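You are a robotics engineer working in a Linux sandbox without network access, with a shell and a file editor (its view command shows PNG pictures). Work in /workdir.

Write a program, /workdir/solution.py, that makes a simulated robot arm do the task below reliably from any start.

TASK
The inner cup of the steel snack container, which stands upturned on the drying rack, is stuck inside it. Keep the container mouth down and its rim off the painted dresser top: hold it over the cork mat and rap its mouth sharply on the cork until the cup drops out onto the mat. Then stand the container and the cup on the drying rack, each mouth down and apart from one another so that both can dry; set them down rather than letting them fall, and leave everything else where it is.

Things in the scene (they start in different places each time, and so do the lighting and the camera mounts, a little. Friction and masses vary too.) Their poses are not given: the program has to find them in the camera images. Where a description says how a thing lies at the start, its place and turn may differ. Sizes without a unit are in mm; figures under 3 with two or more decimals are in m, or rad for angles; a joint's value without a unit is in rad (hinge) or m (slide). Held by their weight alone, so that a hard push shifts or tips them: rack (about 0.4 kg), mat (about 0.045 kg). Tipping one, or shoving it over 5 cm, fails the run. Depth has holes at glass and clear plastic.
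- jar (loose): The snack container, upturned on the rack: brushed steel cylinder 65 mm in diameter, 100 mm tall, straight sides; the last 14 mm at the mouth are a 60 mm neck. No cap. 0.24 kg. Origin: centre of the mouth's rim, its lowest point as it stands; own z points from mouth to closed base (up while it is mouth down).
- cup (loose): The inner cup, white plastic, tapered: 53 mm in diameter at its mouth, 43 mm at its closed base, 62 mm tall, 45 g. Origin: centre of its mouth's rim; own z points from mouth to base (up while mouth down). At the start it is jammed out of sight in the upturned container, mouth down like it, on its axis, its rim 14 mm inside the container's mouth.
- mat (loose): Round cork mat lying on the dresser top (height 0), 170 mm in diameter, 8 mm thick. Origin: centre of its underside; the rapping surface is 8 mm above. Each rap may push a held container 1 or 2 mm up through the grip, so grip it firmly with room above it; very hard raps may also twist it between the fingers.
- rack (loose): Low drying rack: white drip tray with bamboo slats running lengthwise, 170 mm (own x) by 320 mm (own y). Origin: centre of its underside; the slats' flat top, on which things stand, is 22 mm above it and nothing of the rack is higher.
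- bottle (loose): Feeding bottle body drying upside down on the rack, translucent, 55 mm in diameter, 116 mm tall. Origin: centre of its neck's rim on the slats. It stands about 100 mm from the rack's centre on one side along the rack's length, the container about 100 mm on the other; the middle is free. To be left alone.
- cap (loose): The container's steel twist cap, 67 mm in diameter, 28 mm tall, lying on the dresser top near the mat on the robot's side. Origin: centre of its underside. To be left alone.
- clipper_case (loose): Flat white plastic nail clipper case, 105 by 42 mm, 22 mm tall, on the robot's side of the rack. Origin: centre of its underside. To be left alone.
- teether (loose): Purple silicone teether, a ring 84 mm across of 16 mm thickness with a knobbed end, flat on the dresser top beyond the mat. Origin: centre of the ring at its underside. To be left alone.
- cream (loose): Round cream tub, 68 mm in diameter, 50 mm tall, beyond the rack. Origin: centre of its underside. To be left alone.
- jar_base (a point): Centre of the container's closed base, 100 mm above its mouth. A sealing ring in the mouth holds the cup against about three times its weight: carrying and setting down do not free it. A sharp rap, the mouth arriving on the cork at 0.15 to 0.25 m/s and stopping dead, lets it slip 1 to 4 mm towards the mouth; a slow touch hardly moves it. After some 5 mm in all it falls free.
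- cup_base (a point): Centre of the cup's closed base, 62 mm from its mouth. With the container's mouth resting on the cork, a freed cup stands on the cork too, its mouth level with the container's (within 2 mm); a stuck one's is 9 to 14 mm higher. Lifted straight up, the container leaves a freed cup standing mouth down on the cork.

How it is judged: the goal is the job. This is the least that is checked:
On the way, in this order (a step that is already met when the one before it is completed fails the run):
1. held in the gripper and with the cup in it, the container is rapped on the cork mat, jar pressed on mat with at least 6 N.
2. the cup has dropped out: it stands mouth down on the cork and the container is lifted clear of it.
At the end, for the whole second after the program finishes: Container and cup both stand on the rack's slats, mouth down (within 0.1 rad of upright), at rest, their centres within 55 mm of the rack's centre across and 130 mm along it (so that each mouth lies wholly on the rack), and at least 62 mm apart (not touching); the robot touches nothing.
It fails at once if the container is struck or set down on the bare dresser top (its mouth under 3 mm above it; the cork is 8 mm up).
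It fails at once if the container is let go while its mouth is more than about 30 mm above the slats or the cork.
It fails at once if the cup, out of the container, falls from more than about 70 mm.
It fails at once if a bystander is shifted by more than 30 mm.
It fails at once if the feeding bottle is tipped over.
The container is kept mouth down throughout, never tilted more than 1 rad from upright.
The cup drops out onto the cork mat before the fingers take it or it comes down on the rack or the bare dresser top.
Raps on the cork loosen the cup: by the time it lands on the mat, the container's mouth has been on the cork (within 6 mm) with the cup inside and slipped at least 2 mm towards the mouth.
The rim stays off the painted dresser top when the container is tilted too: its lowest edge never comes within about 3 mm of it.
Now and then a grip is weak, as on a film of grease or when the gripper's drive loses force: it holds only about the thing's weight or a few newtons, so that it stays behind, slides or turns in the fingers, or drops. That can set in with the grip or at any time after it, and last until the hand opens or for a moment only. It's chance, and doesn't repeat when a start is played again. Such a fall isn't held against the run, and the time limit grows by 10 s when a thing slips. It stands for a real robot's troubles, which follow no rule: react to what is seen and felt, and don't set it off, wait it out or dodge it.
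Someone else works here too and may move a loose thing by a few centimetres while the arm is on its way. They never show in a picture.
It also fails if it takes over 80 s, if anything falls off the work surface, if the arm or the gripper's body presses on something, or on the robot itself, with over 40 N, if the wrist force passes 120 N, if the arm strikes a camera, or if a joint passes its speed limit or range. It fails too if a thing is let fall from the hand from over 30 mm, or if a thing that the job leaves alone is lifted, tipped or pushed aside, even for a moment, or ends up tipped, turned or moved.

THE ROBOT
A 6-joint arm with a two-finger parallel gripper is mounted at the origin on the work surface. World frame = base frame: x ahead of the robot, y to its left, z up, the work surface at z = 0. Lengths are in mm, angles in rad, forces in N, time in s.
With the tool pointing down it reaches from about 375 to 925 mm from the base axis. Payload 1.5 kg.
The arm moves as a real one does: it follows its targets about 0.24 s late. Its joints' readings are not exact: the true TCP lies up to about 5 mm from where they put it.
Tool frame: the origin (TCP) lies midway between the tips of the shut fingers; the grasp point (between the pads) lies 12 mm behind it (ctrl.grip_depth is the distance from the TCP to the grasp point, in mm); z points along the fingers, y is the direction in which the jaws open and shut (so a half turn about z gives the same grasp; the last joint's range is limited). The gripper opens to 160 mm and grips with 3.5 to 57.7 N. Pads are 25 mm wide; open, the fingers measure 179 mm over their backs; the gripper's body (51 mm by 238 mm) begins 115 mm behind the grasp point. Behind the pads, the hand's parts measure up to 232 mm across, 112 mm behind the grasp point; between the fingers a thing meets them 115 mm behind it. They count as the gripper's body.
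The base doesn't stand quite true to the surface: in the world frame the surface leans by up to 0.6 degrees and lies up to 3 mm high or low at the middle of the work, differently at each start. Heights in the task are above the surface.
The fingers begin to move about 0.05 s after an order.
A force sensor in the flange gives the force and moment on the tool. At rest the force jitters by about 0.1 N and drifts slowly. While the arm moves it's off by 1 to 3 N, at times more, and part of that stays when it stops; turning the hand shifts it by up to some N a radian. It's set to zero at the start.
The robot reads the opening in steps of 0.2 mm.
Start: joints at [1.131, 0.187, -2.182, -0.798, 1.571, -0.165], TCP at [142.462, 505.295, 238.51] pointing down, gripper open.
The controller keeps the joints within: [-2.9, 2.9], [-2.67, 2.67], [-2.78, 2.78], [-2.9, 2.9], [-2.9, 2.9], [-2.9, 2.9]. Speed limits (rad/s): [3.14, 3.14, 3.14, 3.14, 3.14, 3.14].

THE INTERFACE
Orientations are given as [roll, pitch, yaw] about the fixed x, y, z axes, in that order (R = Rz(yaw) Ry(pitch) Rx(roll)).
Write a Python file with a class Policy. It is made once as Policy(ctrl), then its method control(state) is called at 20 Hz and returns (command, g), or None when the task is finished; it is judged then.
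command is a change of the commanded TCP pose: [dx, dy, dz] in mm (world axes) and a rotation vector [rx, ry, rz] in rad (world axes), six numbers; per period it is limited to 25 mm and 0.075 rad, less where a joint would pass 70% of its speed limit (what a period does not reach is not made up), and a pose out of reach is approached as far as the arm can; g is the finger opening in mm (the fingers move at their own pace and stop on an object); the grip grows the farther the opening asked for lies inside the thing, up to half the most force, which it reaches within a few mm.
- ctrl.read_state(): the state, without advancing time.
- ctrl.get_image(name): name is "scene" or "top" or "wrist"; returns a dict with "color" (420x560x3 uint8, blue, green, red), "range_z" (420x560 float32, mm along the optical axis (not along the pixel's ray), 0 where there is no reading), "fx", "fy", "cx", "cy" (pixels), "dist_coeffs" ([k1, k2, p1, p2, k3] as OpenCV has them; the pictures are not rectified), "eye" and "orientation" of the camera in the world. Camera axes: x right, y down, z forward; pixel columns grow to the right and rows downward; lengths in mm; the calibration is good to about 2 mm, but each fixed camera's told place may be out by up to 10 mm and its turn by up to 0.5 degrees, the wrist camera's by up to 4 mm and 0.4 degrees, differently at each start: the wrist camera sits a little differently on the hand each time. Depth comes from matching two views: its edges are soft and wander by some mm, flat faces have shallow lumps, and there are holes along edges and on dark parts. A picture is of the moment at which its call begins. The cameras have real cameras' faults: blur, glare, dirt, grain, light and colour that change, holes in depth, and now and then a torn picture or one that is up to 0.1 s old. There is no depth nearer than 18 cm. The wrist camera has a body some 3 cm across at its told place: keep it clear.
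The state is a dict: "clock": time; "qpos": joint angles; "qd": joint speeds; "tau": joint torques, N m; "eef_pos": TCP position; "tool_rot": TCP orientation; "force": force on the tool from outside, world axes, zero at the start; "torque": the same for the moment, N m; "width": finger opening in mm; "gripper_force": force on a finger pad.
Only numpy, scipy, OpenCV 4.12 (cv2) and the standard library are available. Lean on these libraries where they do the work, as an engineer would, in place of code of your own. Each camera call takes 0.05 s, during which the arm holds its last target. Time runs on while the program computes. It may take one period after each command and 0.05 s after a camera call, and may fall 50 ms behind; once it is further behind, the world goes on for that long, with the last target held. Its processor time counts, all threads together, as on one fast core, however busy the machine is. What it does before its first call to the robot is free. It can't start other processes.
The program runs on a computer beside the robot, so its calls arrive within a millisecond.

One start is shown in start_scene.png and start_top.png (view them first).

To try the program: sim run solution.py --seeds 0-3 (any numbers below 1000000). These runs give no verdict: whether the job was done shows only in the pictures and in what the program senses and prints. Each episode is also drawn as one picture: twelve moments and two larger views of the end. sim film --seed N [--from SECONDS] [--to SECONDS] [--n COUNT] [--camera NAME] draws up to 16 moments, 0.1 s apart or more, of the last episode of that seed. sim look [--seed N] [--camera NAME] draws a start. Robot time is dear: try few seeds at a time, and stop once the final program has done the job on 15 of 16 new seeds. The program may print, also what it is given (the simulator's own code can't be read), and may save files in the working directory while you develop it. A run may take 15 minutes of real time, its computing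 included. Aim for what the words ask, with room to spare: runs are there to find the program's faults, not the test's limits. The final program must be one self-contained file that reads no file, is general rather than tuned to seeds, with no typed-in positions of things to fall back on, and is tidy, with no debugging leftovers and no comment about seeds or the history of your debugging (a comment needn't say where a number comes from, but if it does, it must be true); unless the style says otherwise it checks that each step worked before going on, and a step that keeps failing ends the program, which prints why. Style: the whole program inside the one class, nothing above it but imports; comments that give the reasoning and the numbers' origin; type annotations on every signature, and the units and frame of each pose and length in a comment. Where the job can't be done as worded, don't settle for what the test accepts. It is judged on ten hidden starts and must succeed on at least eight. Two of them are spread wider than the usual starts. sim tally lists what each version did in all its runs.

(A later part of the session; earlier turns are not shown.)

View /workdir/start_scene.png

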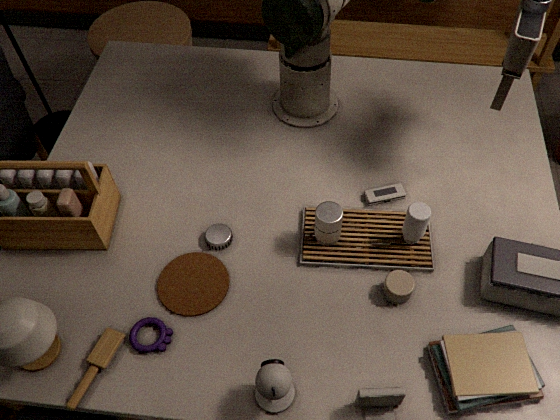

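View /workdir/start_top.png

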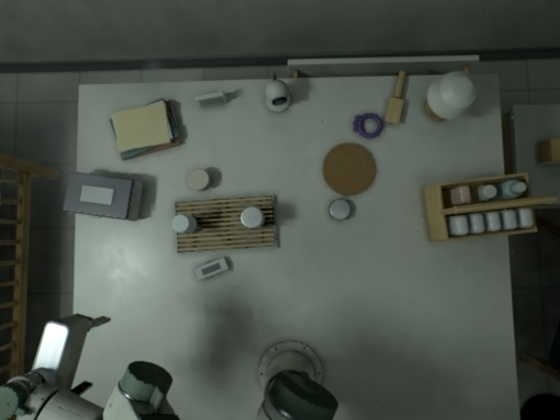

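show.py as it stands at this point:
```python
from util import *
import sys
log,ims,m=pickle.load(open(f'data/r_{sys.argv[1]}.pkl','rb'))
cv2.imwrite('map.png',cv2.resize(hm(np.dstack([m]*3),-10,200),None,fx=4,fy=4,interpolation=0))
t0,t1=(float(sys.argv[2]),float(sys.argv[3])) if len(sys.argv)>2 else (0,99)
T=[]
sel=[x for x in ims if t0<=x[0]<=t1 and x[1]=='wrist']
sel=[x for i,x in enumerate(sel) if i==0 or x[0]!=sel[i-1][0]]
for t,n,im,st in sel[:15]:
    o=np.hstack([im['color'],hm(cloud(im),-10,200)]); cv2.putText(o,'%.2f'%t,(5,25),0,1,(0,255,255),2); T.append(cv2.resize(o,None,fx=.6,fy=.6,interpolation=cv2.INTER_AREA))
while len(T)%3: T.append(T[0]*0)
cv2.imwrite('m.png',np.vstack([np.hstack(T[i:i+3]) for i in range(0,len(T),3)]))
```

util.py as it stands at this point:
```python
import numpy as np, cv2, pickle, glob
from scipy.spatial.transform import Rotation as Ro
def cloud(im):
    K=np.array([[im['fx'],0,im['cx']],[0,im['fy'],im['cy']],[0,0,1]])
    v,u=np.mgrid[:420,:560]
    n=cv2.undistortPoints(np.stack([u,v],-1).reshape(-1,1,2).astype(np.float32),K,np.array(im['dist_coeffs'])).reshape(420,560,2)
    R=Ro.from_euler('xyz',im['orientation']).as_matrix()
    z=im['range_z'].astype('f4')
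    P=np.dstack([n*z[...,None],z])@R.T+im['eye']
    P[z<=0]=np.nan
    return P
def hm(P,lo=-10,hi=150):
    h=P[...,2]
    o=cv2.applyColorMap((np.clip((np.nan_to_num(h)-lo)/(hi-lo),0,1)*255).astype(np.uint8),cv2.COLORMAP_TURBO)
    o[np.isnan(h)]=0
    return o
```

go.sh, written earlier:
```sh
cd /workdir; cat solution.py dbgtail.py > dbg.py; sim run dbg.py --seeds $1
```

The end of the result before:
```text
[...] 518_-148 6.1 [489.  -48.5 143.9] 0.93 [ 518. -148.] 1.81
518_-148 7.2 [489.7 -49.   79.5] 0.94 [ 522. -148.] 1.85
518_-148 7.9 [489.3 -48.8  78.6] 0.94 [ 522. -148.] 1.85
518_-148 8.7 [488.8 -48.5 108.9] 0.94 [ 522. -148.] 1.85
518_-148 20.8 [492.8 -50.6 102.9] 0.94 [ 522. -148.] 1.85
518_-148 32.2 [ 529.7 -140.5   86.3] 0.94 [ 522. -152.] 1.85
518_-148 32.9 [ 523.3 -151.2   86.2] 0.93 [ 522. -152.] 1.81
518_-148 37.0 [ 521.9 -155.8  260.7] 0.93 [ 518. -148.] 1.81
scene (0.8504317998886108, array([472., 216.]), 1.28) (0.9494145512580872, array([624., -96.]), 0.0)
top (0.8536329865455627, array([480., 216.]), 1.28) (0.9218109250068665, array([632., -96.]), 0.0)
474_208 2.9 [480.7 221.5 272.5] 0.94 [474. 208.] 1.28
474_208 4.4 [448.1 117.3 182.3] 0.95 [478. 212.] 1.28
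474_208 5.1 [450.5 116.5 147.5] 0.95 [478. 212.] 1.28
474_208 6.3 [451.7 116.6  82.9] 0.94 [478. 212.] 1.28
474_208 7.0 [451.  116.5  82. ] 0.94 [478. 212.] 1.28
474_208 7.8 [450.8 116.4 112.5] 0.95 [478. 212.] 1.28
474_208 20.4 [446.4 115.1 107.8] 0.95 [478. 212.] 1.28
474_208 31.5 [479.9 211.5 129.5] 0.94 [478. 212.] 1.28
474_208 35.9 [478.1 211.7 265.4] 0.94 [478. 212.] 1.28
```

```bash
cd /workdir; rm data/r_* data/s_* data/p1.pkl; bash go.sh 4-11 | grep -v drawn; grep -H route data/r_*.txt; grep -H -E "slide|None" data/r_*.txt
```

```text
seed 4: ran (36.96 s, 0.66 s of it while the program computed)
  peaks (forces smoothed over 0.04 s; joint_speed as a share of its limit): {'wrist_N': 33.55, 'joint_speed': 0.36}
  printed:
    Done: container and cup stand mouth down on the rack.
    tag 470_-104 {'container': array([-101.3,    0.7]), 'cup': array([ 1.1, -0.2])} raps 5 min gf 29
seed 5: ran (39.2 s, 0.65 s of it while the program computed)
  peaks (forces smoothed over 0.04 s; joint_speed as a share of its limit): {'wrist_N': 28.85, 'joint_speed': 0.36}
  printed:
    Done: container and cup stand mouth down on the rack.
    tag 474_-104 {'container': array([-99.4,  -1.1]), 'cup': array([ 4.9, -5.8])} raps 5 min gf 29
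seed 6: ran (24.98 s, 0.83 s of it while the program computed)
  peaks (forces smoothed over 0.04 s; joint_speed as a share of its limit): {'wrist_N': 33.24, 'joint_speed': 0.32}
  printed:
    Stopped: the place to go to keeps moving.
    tag 430_108 {'container': array([-91.9,  -5.3]), 'cup': array([-407.3, -150.4])} raps 5 min gf 29
seed 7: ran (39.33 s, 0.72 s of it while the program computed)
  peaks (forces smoothed over 0.04 s; joint_speed as a share of its limit): {'wrist_N': 33.6, 'joint_speed': 0.4}
  printed:
    Done: container and cup stand mouth down on the rack.
    tag 442_232 {'container': array([-97.3,   2.5]), 'cup': array([ 0.3, -1.8])} raps 5 min gf 19
seed 8: ran (41.68 s, 0.68 s of it while the program computed)
  peaks (forces smoothed over 0.04 s; joint_speed as a share of its limit): {'wrist_N': 33.69, 'joint_speed': 0.27}
  printed:
    Done: container and cup stand mouth down on the rack.
    tag 582_180 {'container': array([-100.2,    0.2]), 'cup': array([ 1. , -2.1])} raps 5 min gf 29
seed 9: ran (40.81 s, 0.61 s of it while the program computed)
  peaks (forces smoothed over 0.04 s; joint_speed as a share of its limit): {'wrist_N': 28.16, 'joint_speed': 0.3}
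  printed:
    Done: container and cup stand mouth down on the rack.
    tag 514_112 {'container': array([-102.6,    2.9]), 'cup': array([-0.3,  3.5])} raps 5 min gf 22
seed 10: ran (40.07 s, 0.67 s of it while the program computed)
  peaks (forces smoothed over 0.04 s; joint_speed as a share of its limit): {'wrist_N': 29.27, 'joint_speed': 0.32}
  printed:
    Done: container and cup stand mouth down on the rack.
    tag 646_-160 {'container': array([-98.9,   1.3]), 'cup': array([0.2, 1.5])} raps 5 min gf 29
seed 11: ran (38.13 s, 0.73 s of it while the program computed)
  peaks (forces smoothed over 0.04 s; joint_speed as a share of its limit): {'wrist_N': 47.49, 'joint_speed': 0.37}
  printed:
    Done: container and cup stand mouth down on the rack.
    tag 502_-128 {'container': array([-100.4,    2.7]), 'cup': array([1. , 2.6])} raps 5 min gf 29
8 run
data/r_430_108.txt:7.8 route [ 427.4   16.   118.4  485.  -148.   118.5  542.5 -312.   118.5] hmax 65 room 120
data/r_430_108.txt:18.0 route [ 512.6 -364.   143.4  400.5 -286.2  109.6  421.4   24.4  108.8] hmax 98 room 77
data/r_430_108.txt:20.9 route [421.4  24.4 108.8 421.4  12.4 108.8 421.4   8.4 108.8] hmax 64 room 123
data/r_430_108.txt:21.6 route [421.4   8.4 108.8 419.4 -13.6 108.8 417.4 -35.6 108.9] hmax 64 room 132
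data/r_430_108.txt:22.5 route [417.4 -35.6 108.9 419.4  -5.6 108.6 421.4  24.4 108.5] hmax 64 room 119
data/r_442_232.txt:7.6 route [ 431.6  125.4  113.   469.8   40.1  113.1  598.5 -196.   113.7] hmax 60 room 110
data/r_442_232.txt:10.0 route [ 598.5 -196.   113.7  604.  -207.   111.9  606.5 -212.   111.9] hmax 60 room 226
data/r_442_232.txt:18.9 route [ 586.7 -268.6  137.2  470.  -230.   101.   425.5  133.5  101. ] hmax 93 room 86
data/r_442_232.txt:30.7 route [ 605.4 -207.5   85.8  544.   110.5   99.8  443.3  232.9   85.1] hmax 72 room 10
data/r_470_-104.txt:8.5 route [497.8   1.6 109.2 510.2 130.8 108.4 522.5 260.  107.5] hmax 55 room 156
data/r_470_-104.txt:10.5 route [522.5 260.  109.  526.9 258.5 109.  534.5 256.  109. ] hmax 55 room 213
data/r_470_-104.txt:18.9 route [560.4 201.9 133.9 546.1  60.9  99.6 495.3  -7.1 100.2] hmax 90 room 92
data/r_470_-104.txt:28.6 route [ 532.   256.7   83.   393.6   45.4   84.5  469.3 -104.8   85. ] hmax 57 room 59
data/r_474_-104.txt:8.4 route [ 451.5 -197.7  106.8  653.6   34.9  108.4  658.5  228.   109.5] hmax 55 room 79
data/r_474_-104.txt:19.4 route [ 678.1  171.3  135.4  641.9    2.1   98.6  461.5 -203.1   96.5] hmax 92 room 68
data/r_474_-104.txt:30.9 route [ 657.5  228.7   85.1  630.4  -29.2   83.   478.5 -100.    82. ] hmax 57 room 69
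data/r_502_-128.txt:8.5 route [534.1 -31.9 108.3 464.3 118.  106.4 394.5 268.  104.4] hmax 54 room 211
data/r_502_-128.txt:10.8 route [394.5 268.  106.2 398.9 269.5 106.2 406.5 272.  106.3] hmax 52 room 222
data/r_502_-128.txt:19.3 route [439.9 222.1 130.1 508.   27.4  96.8 531.2 -32.2  97.2] hmax 87 room 126
data/r_502_-128.txt:29.7 route [ 405.2  274.2   80.1  401.3  -30.9   80.4  501.1 -128.8   81.7] hmax 54 room 65
data/r_514_112.txt:8.1 route [ 486.   214.8  109.2  398.9  -32.4  109.7  562.5 -208.   109.1] hmax 56 room 96
data/r_514_112.txt:11.3 route [ 562.5 -208.   110.4  566.5 -214.   110.4  570.5 -220.   110.4] hmax 56 room 199
data/r_514_112.txt:20.4 route [ 548.9 -276.   136.5  381.5 -134.5  101.9  499.6  210.9  100.5] hmax 91 room 84
data/r_514_112.txt:32.6 route [ 571.6 -218.8   84.5  654.9  -11.4   83.4  514.5  112.    83.1] hmax 56 room 59
data/r_582_180.txt:8.3 route [ 558.3  275.8  110.9  450.7   67.7  110.8  510.5 -224.   111.4] hmax 57 room 109
data/r_582_180.txt:11.5 route [ 510.5 -224.   111.4  502.9 -226.5  111.1  498.5 -228.   111.1] hmax 57 room 209
data/r_582_180.txt:19.8 route [ 473.5 -282.6  136.4  354.5 -191.6  101.   567.6  278.9   98. ] hmax 92 room 93
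data/r_582_180.txt:33.1 route [ 496.1 -224.7   85.1  451.8   80.2   82.7  579.2  179.1   81.7] hmax 57 room 64
data/r_646_-160.txt:8.9 route [ 623.7 -255.6  110.2  520.2  -37.8  111.6  634.5  180.   111.1] hmax 58 room 118
data/r_646_-160.txt:12.1 route [634.5 180.  111.6 631.8 169.3 111.6 630.5 164.  111.6] hmax 58 room 183
data/r_646_-160.txt:20.4 route [ 645.6  105.9  135.3  529.3  -75.9  100.7  625.6 -257.8   99.8] hmax 93 room 104
data/r_646_-160.txt:31.9 route [ 624.2  165.8   85.5  526.5  -65.1   85.6  646.5 -160.    84.5] hmax 58 room 65
data/r_430_108.txt:  slide 2.8
data/r_430_108.txt:  slide 3.1
data/r_442_232.txt:  slide 3.7
data/r_442_232.txt:  slide 4.0
data/r_442_232.txt:  slide 3.6
data/r_442_232.txt:  slide 3.6
data/r_442_232.txt:  slide 5.1
data/r_442_232.txt:  slide 6.1
data/r_442_232.txt:  slide 6.3
data/r_442_232.txt:  slide 6.1
data/r_442_232.txt:  slide 6.8
data/r_502_-128.txt:  slide 2.7
data/r_502_-128.txt:  slide 2.9
data/r_502_-128.txt:  slide 2.7
data/r_502_-128.txt:  slide 3.9
data/r_514_112.txt:  slide 5.7
data/r_514_112.txt:  slide 5.4
data/r_514_112.txt:  slide 6.2
data/r_514_112.txt:  slide 6.2
data/r_514_112.txt:  slide 6.5
data/r_514_112.txt:  slide 6.3
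data/r_514_112.txt:  slide 6.2
data/r_514_112.txt:  slide 5.3
data/r_582_180.txt:  slide 2.7
data/r_582_180.txt:  slide 3.2
data/r_582_180.txt:  slide 2.8
data/r_646_-160.txt:  slide 2.8
data/r_646_-160.txt:  slide 3.5
data/r_646_-160.txt:  slide 3.0
```

```bash
cd /workdir; cat data/r_430_108.txt data/r_442_232.txt data/r_514_112.txt;  python3 show.py 442_232 0 0.6 2>/dev/null; cp map.png map2.png; python3 show.py 430_108 17 40; python3 -c "
from util import *
np.set_printoptions(precision=1,suppress=True,linewidth=200)
cv2.imwrite('map.png',np.vstack([cv2.imread('map.png'),cv2.imread('map2.png')]))
for tag in '442_232','514_112':
  log,ims,m=pickle.load(open(f'data/r_{tag}.pkl','rb'))
  for i,l in enumerate(log):
    if any(x['held'] and x['gripper_force']<28 for x in log[max(i-2,0):i+4]): print('%.2f'%l['clock'],l['cmd'],l['eef_pos'],l['force'],'%.1f %.1f'%(l['width'],l['gripper_force']))
"
```

View /workdir/m.png

View /workdir/map.png

```text
  flat (304.0, 156.0) 0.86 [438.5 128. ] 1.44
  flat (170.0,) 0.92 [ 554.5 -304. ] 0.00
  flat (304.0, 156.0) 0.86 [422.5 124. ] 1.44
  flat (170.0,) 0.93 [ 542.5 -312. ] 0.00
  flat (304.0, 156.0) 0.91 [430.5 124. ] 1.48
  up container (array([425.7,  16.4, 132.5]), 'h 121.3 tilt 0.002')
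  up container (array([427. ,  15.7, 131.3]), 'h 121.4 tilt 0.002')
  up container (array([427.4,  16. , 130.8]), 'h 121.4 tilt 0.004')
3.0-7.0 grasp container [427.4  16.   84.8] w 65.1 gf 29 seat 155.6 yaw 1.61
7.8 route [ 427.4   16.   118.4  485.  -148.   118.5  542.5 -312.   118.5] hmax 65 room 120
  flat (170.0,) 0.89 [ 542.5 -316. ] 0.00
10.2 lower (8.0,) err -0.0 F 8.4 [ 542.5 -312.    70.5]
11.8 rap contact 70.5->68.7 F 56 vmax 207
13.1 rap contact 68.7->66.7 F 54 vmax 210
13.9 rap contact 66.7->64.7 F 55 vmax 211
14.7 rap contact 64.7->63.0 F 56 vmax 211
  slide 2.8
15.5 rap contact 63.0->61.4 F 52 vmax 212
  slide 3.1
  up cup (array([ 543.4, -311.3,   78.2]), 'h 69.7 tilt 0.013')
18.0 route [ 512.6 -364.   143.4  400.5 -286.2  109.6  421.4   24.4  108.8] hmax 98 room 77
  flat (304.0, 156.0) 0.91 [430.5 108. ] 1.48
20.9 route [421.4  24.4 108.8 421.4  12.4 108.8 421.4   8.4 108.8] hmax 64 room 123
  flat (304.0, 156.0) 0.92 [426.5  64. ] 1.48
21.6 route [421.4   8.4 108.8 419.4 -13.6 108.8 417.4 -35.6 108.9] hmax 64 room 132
  flat (304.0, 156.0) 0.91 [430.5 124. ] 1.48
22.5 route [417.4 -35.6 108.9 419.4  -5.6 108.6 421.4  24.4 108.5] hmax 64 room 119
  flat (304.0, 156.0) 0.91 [430.5 108. ] 1.48
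  flat (304.0, 156.0) 0.89 [434.5 240. ] 1.44
  flat (170.0,) 0.95 [ 598.5 -196. ] 0.00
  flat (304.0, 156.0) 0.88 [438.5 228. ] 1.44
  flat (170.0,) 0.93 [ 610.5 -204. ] 0.00
  flat (304.0, 156.0) 0.93 [442.5 232. ] 1.40
  up container (array([430.1, 125.9, 127.3]), 'h 122.1 tilt 0.007')
  up container (array([431.7, 125.6, 126.4]), 'h 122.2 tilt 0.003')
  up container (array([431.6, 125.4, 126.2]), 'h 122.2 tilt 0.000')
2.7-6.8 grasp container [431.6 125.4  80.2] w 65.3 gf 29 seat 157.4 yaw 1.86
  slide 3.7
7.6 route [ 431.6  125.4  113.   469.8   40.1  113.1  598.5 -196.   113.7] hmax 60 room 110
  flat (170.0,) 0.95 [ 606.5 -212. ] 0.00
10.0 route [ 598.5 -196.   113.7  604.  -207.   111.9  606.5 -212.   111.9] hmax 60 room 226
  flat (170.0,) 0.96 [ 606.5 -212. ] 0.00
  slide 4.0
10.7 lower (8.0,) err 2.8 F 4.4 [ 606.5 -212.    67.6]
  slide 3.6
12.3 rap contact 67.6->65.8 F 55 vmax 210
  slide 3.6
13.6 rap contact 65.8->63.8 F 55 vmax 212
  slide 5.1
14.4 rap contact 63.8->61.8 F 56 vmax 211
  slide 6.1
15.3 rap contact 61.8->59.9 F 53 vmax 212
  slide 6.3
16.2 rap contact 59.9->57.9 F 55 vmax 213
  slide 6.1
  up cup (array([ 606.2, -207.9,   72.8]), 'h 70.3 tilt 0.020')
18.9 route [ 586.7 -268.6  137.2  470.  -230.   101.   425.5  133.5  101. ] hmax 93 room 86
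  flat (304.0, 156.0) 0.90 [442.5 228. ] 1.40
  slide 6.8
22.1 lower (22.0,) err 3.3 F 2.9 [425.5 133.5  73.3]
  up cup (array([ 605.8, -207.6,   73.2]), 'h 70.3 tilt 0.007')
  up cup (array([ 605.4, -207.5,   73. ]), 'h 70.2 tilt 0.001')
25.2-29.8 grasp cup [ 605.4 -207.5   39. ] w 46.3 gf 29 seat 165.4 yaw 1.24
30.7 route [ 605.4 -207.5   85.8  544.   110.5   99.8  443.3  232.9   85.1] hmax 72 room 10
  flat (304.0, 156.0) 0.92 [442.5 232. ] 1.40
33.8 lower (22.0,) err 0.4 F 12.1 [443.3 232.9  55.3]
  flat (304.0, 156.0) 0.93 [442.5 232. ] 1.40
  up container (array([423.5, 136.6, 127.1]), 'h 122.2 tilt 0.008')
  up cup (array([444.4, 232. ,  89.8]), 'h 84.2 tilt 0.007')
  flat (304.0, 156.0) 0.81 [502.5 116. ] 1.76
  flat (170.0,) 0.96 [ 562.5 -208. ] 0.00
  flat (304.0, 156.0) 0.92 [518.5 116. ] 1.76
  flat (170.0,) 0.93 [ 578.5 -212. ] 0.00
  flat (304.0, 156.0) 0.95 [514.5 112. ] 1.72
  up container (array([485.2, 214.4, 122.6]), 'h 122.6 tilt 0.006')
  up container (array([485.3, 215.4, 122.7]), 'h 122.5 tilt 0.001')
  up container (array([486. , 214.8, 122.7]), 'h 122.5 tilt 0.001')
3.2-7.3 grasp container [486.  214.8  76.7] w 65.3 gf 29 seat 154.7 yaw 1.99
8.1 route [ 486.   214.8  109.2  398.9  -32.4  109.7  562.5 -208.   109.1] hmax 56 room 96
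  flat (170.0,) 0.96 [ 570.5 -220. ] 0.00
11.3 route [ 562.5 -208.   110.4  566.5 -214.   110.4  570.5 -220.   110.4] hmax 56 room 199
  flat (170.0,) 0.96 [ 570.5 -220. ] 0.00
  slide 5.7
12.0 lower (8.0,) err 4.8 F 7.0 [ 570.5 -220.    68.3]
  slide 5.4
13.7 rap contact 68.3->66.5 F 49 vmax 208
  slide 6.2
15.0 rap contact 66.5->64.8 F 51 vmax 208
  slide 6.2
15.9 rap contact 64.8->63.0 F 48 vmax 208
  slide 6.5
16.8 rap contact 63.0->61.2 F 48 vmax 209
  slide 6.3
17.7 rap contact 61.2->59.4 F 48 vmax 209
  slide 6.2
  up cup (array([ 572.1, -218.3,   72. ]), 'h 70.4 tilt 0.006')
20.4 route [ 548.9 -276.   136.5  381.5 -134.5  101.9  499.6  210.9  100.5] hmax 91 room 84
  flat (304.0, 156.0) 0.95 [514.5 112. ] 4.86
  slide 5.3
24.1 lower (22.0,) err 5.3 F 2.0 [499.6 210.9  72.5]
  up cup (array([ 572. , -219. ,   71.8]), 'h 70.5 tilt 0.009')
  up cup (array([ 571.6, -218.8,   71.9]), 'h 70.4 tilt 0.002')
26.8-31.7 grasp cup [ 571.6 -218.8   37.9] w 46.3 gf 29 seat 163.2 yaw 0.91
32.6 route [ 571.6 -218.8   84.5  654.9  -11.4   83.4  514.5  112.    83.1] hmax 56 room 59
  flat (304.0, 156.0) 0.93 [514.5 112. ] 4.86
35.3 lower (22.0,) err 0.6 F 10.9 [514.5 112.   50.8]
  flat (304.0, 156.0) 0.95 [514.5 112. ] 4.86
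  up container (array([502.2, 213.9, 122.7]), 'h 122.6 tilt 0.003')
  up cup (array([517.9, 112.8,  84.8]), 'h 84.6 tilt 0.019')
6.71 [431.6 125.4  80.2] [431.9 125.2  80.3] [-0.5  1.2  0.5] 72.5 0.0
6.76 [431.6 125.4  80.2] [432.1 125.2  80.4] [-0.3  0.4  0.7] 65.3 28.8
6.81 [431.6 125.4  81.5] [432.1 125.3  80.4] [-0.8  0.7  0.7] 65.3 28.8
7.01 [431.6 125.4  85. ] [432.  125.3  80.4] [-0.7  1.6 -0.1] 64.8 19.2
7.06 [431.6 125.4  90.3] [432.1 125.2  80.4] [-0.7  0.7  0.1] 64.8 18.9
7.11 [431.6 125.4  96.6] [432.1 125.2  80.4] [-0.   0.6 -0.6] 64.8 18.9
7.16 [431.6 125.4 102.9] [431.6 125.   80.5] [ 0.2  1.  -2. ] 64.8 18.9
7.21 [431.6 125.4 108.2] [430.1 124.9  81.3] [-0.9  0.5 -3.2] 64.8 18.9
7.26 [431.6 125.4 111.8] [429.1 124.8  83.7] [-0.8  0.7 -4.9] 64.8 28.8
7.31 [431.6 125.4 113. ] [428.6 124.7  87.6] [-1.1  0.7 -4.4] 64.8 28.8
9.98 [ 458.7 -138.6  109.5] [417.3 -74.1 110.8] [-1.1  0.6 -3.8] 65.3 28.8
10.03 [ 467.8 -147.1  109.5] [423.4 -86.6 110.7] [ 0.  -0.3 -4. ] 65.3 28.8
10.08 [ 476.9 -154.8  109.4] [430.2 -98.4 110.6] [-1.9 -0.1 -3.8] 65.3 28.8
10.13 [ 485.9 -161.9  109.4] [ 437.9 -109.7  110.7] [-0.7  0.2 -2. ] 65.6 21.5
10.18 [ 494.7 -168.4  109.4] [ 445.6 -120.2  110.4] [-0.1  0.5 -3.8] 65.3 28.8
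10.23 [ 503.2 -174.3  109.3] [ 453.7 -129.9  110.2] [-0.7  0.1 -4. ] 65.3 28.8
```

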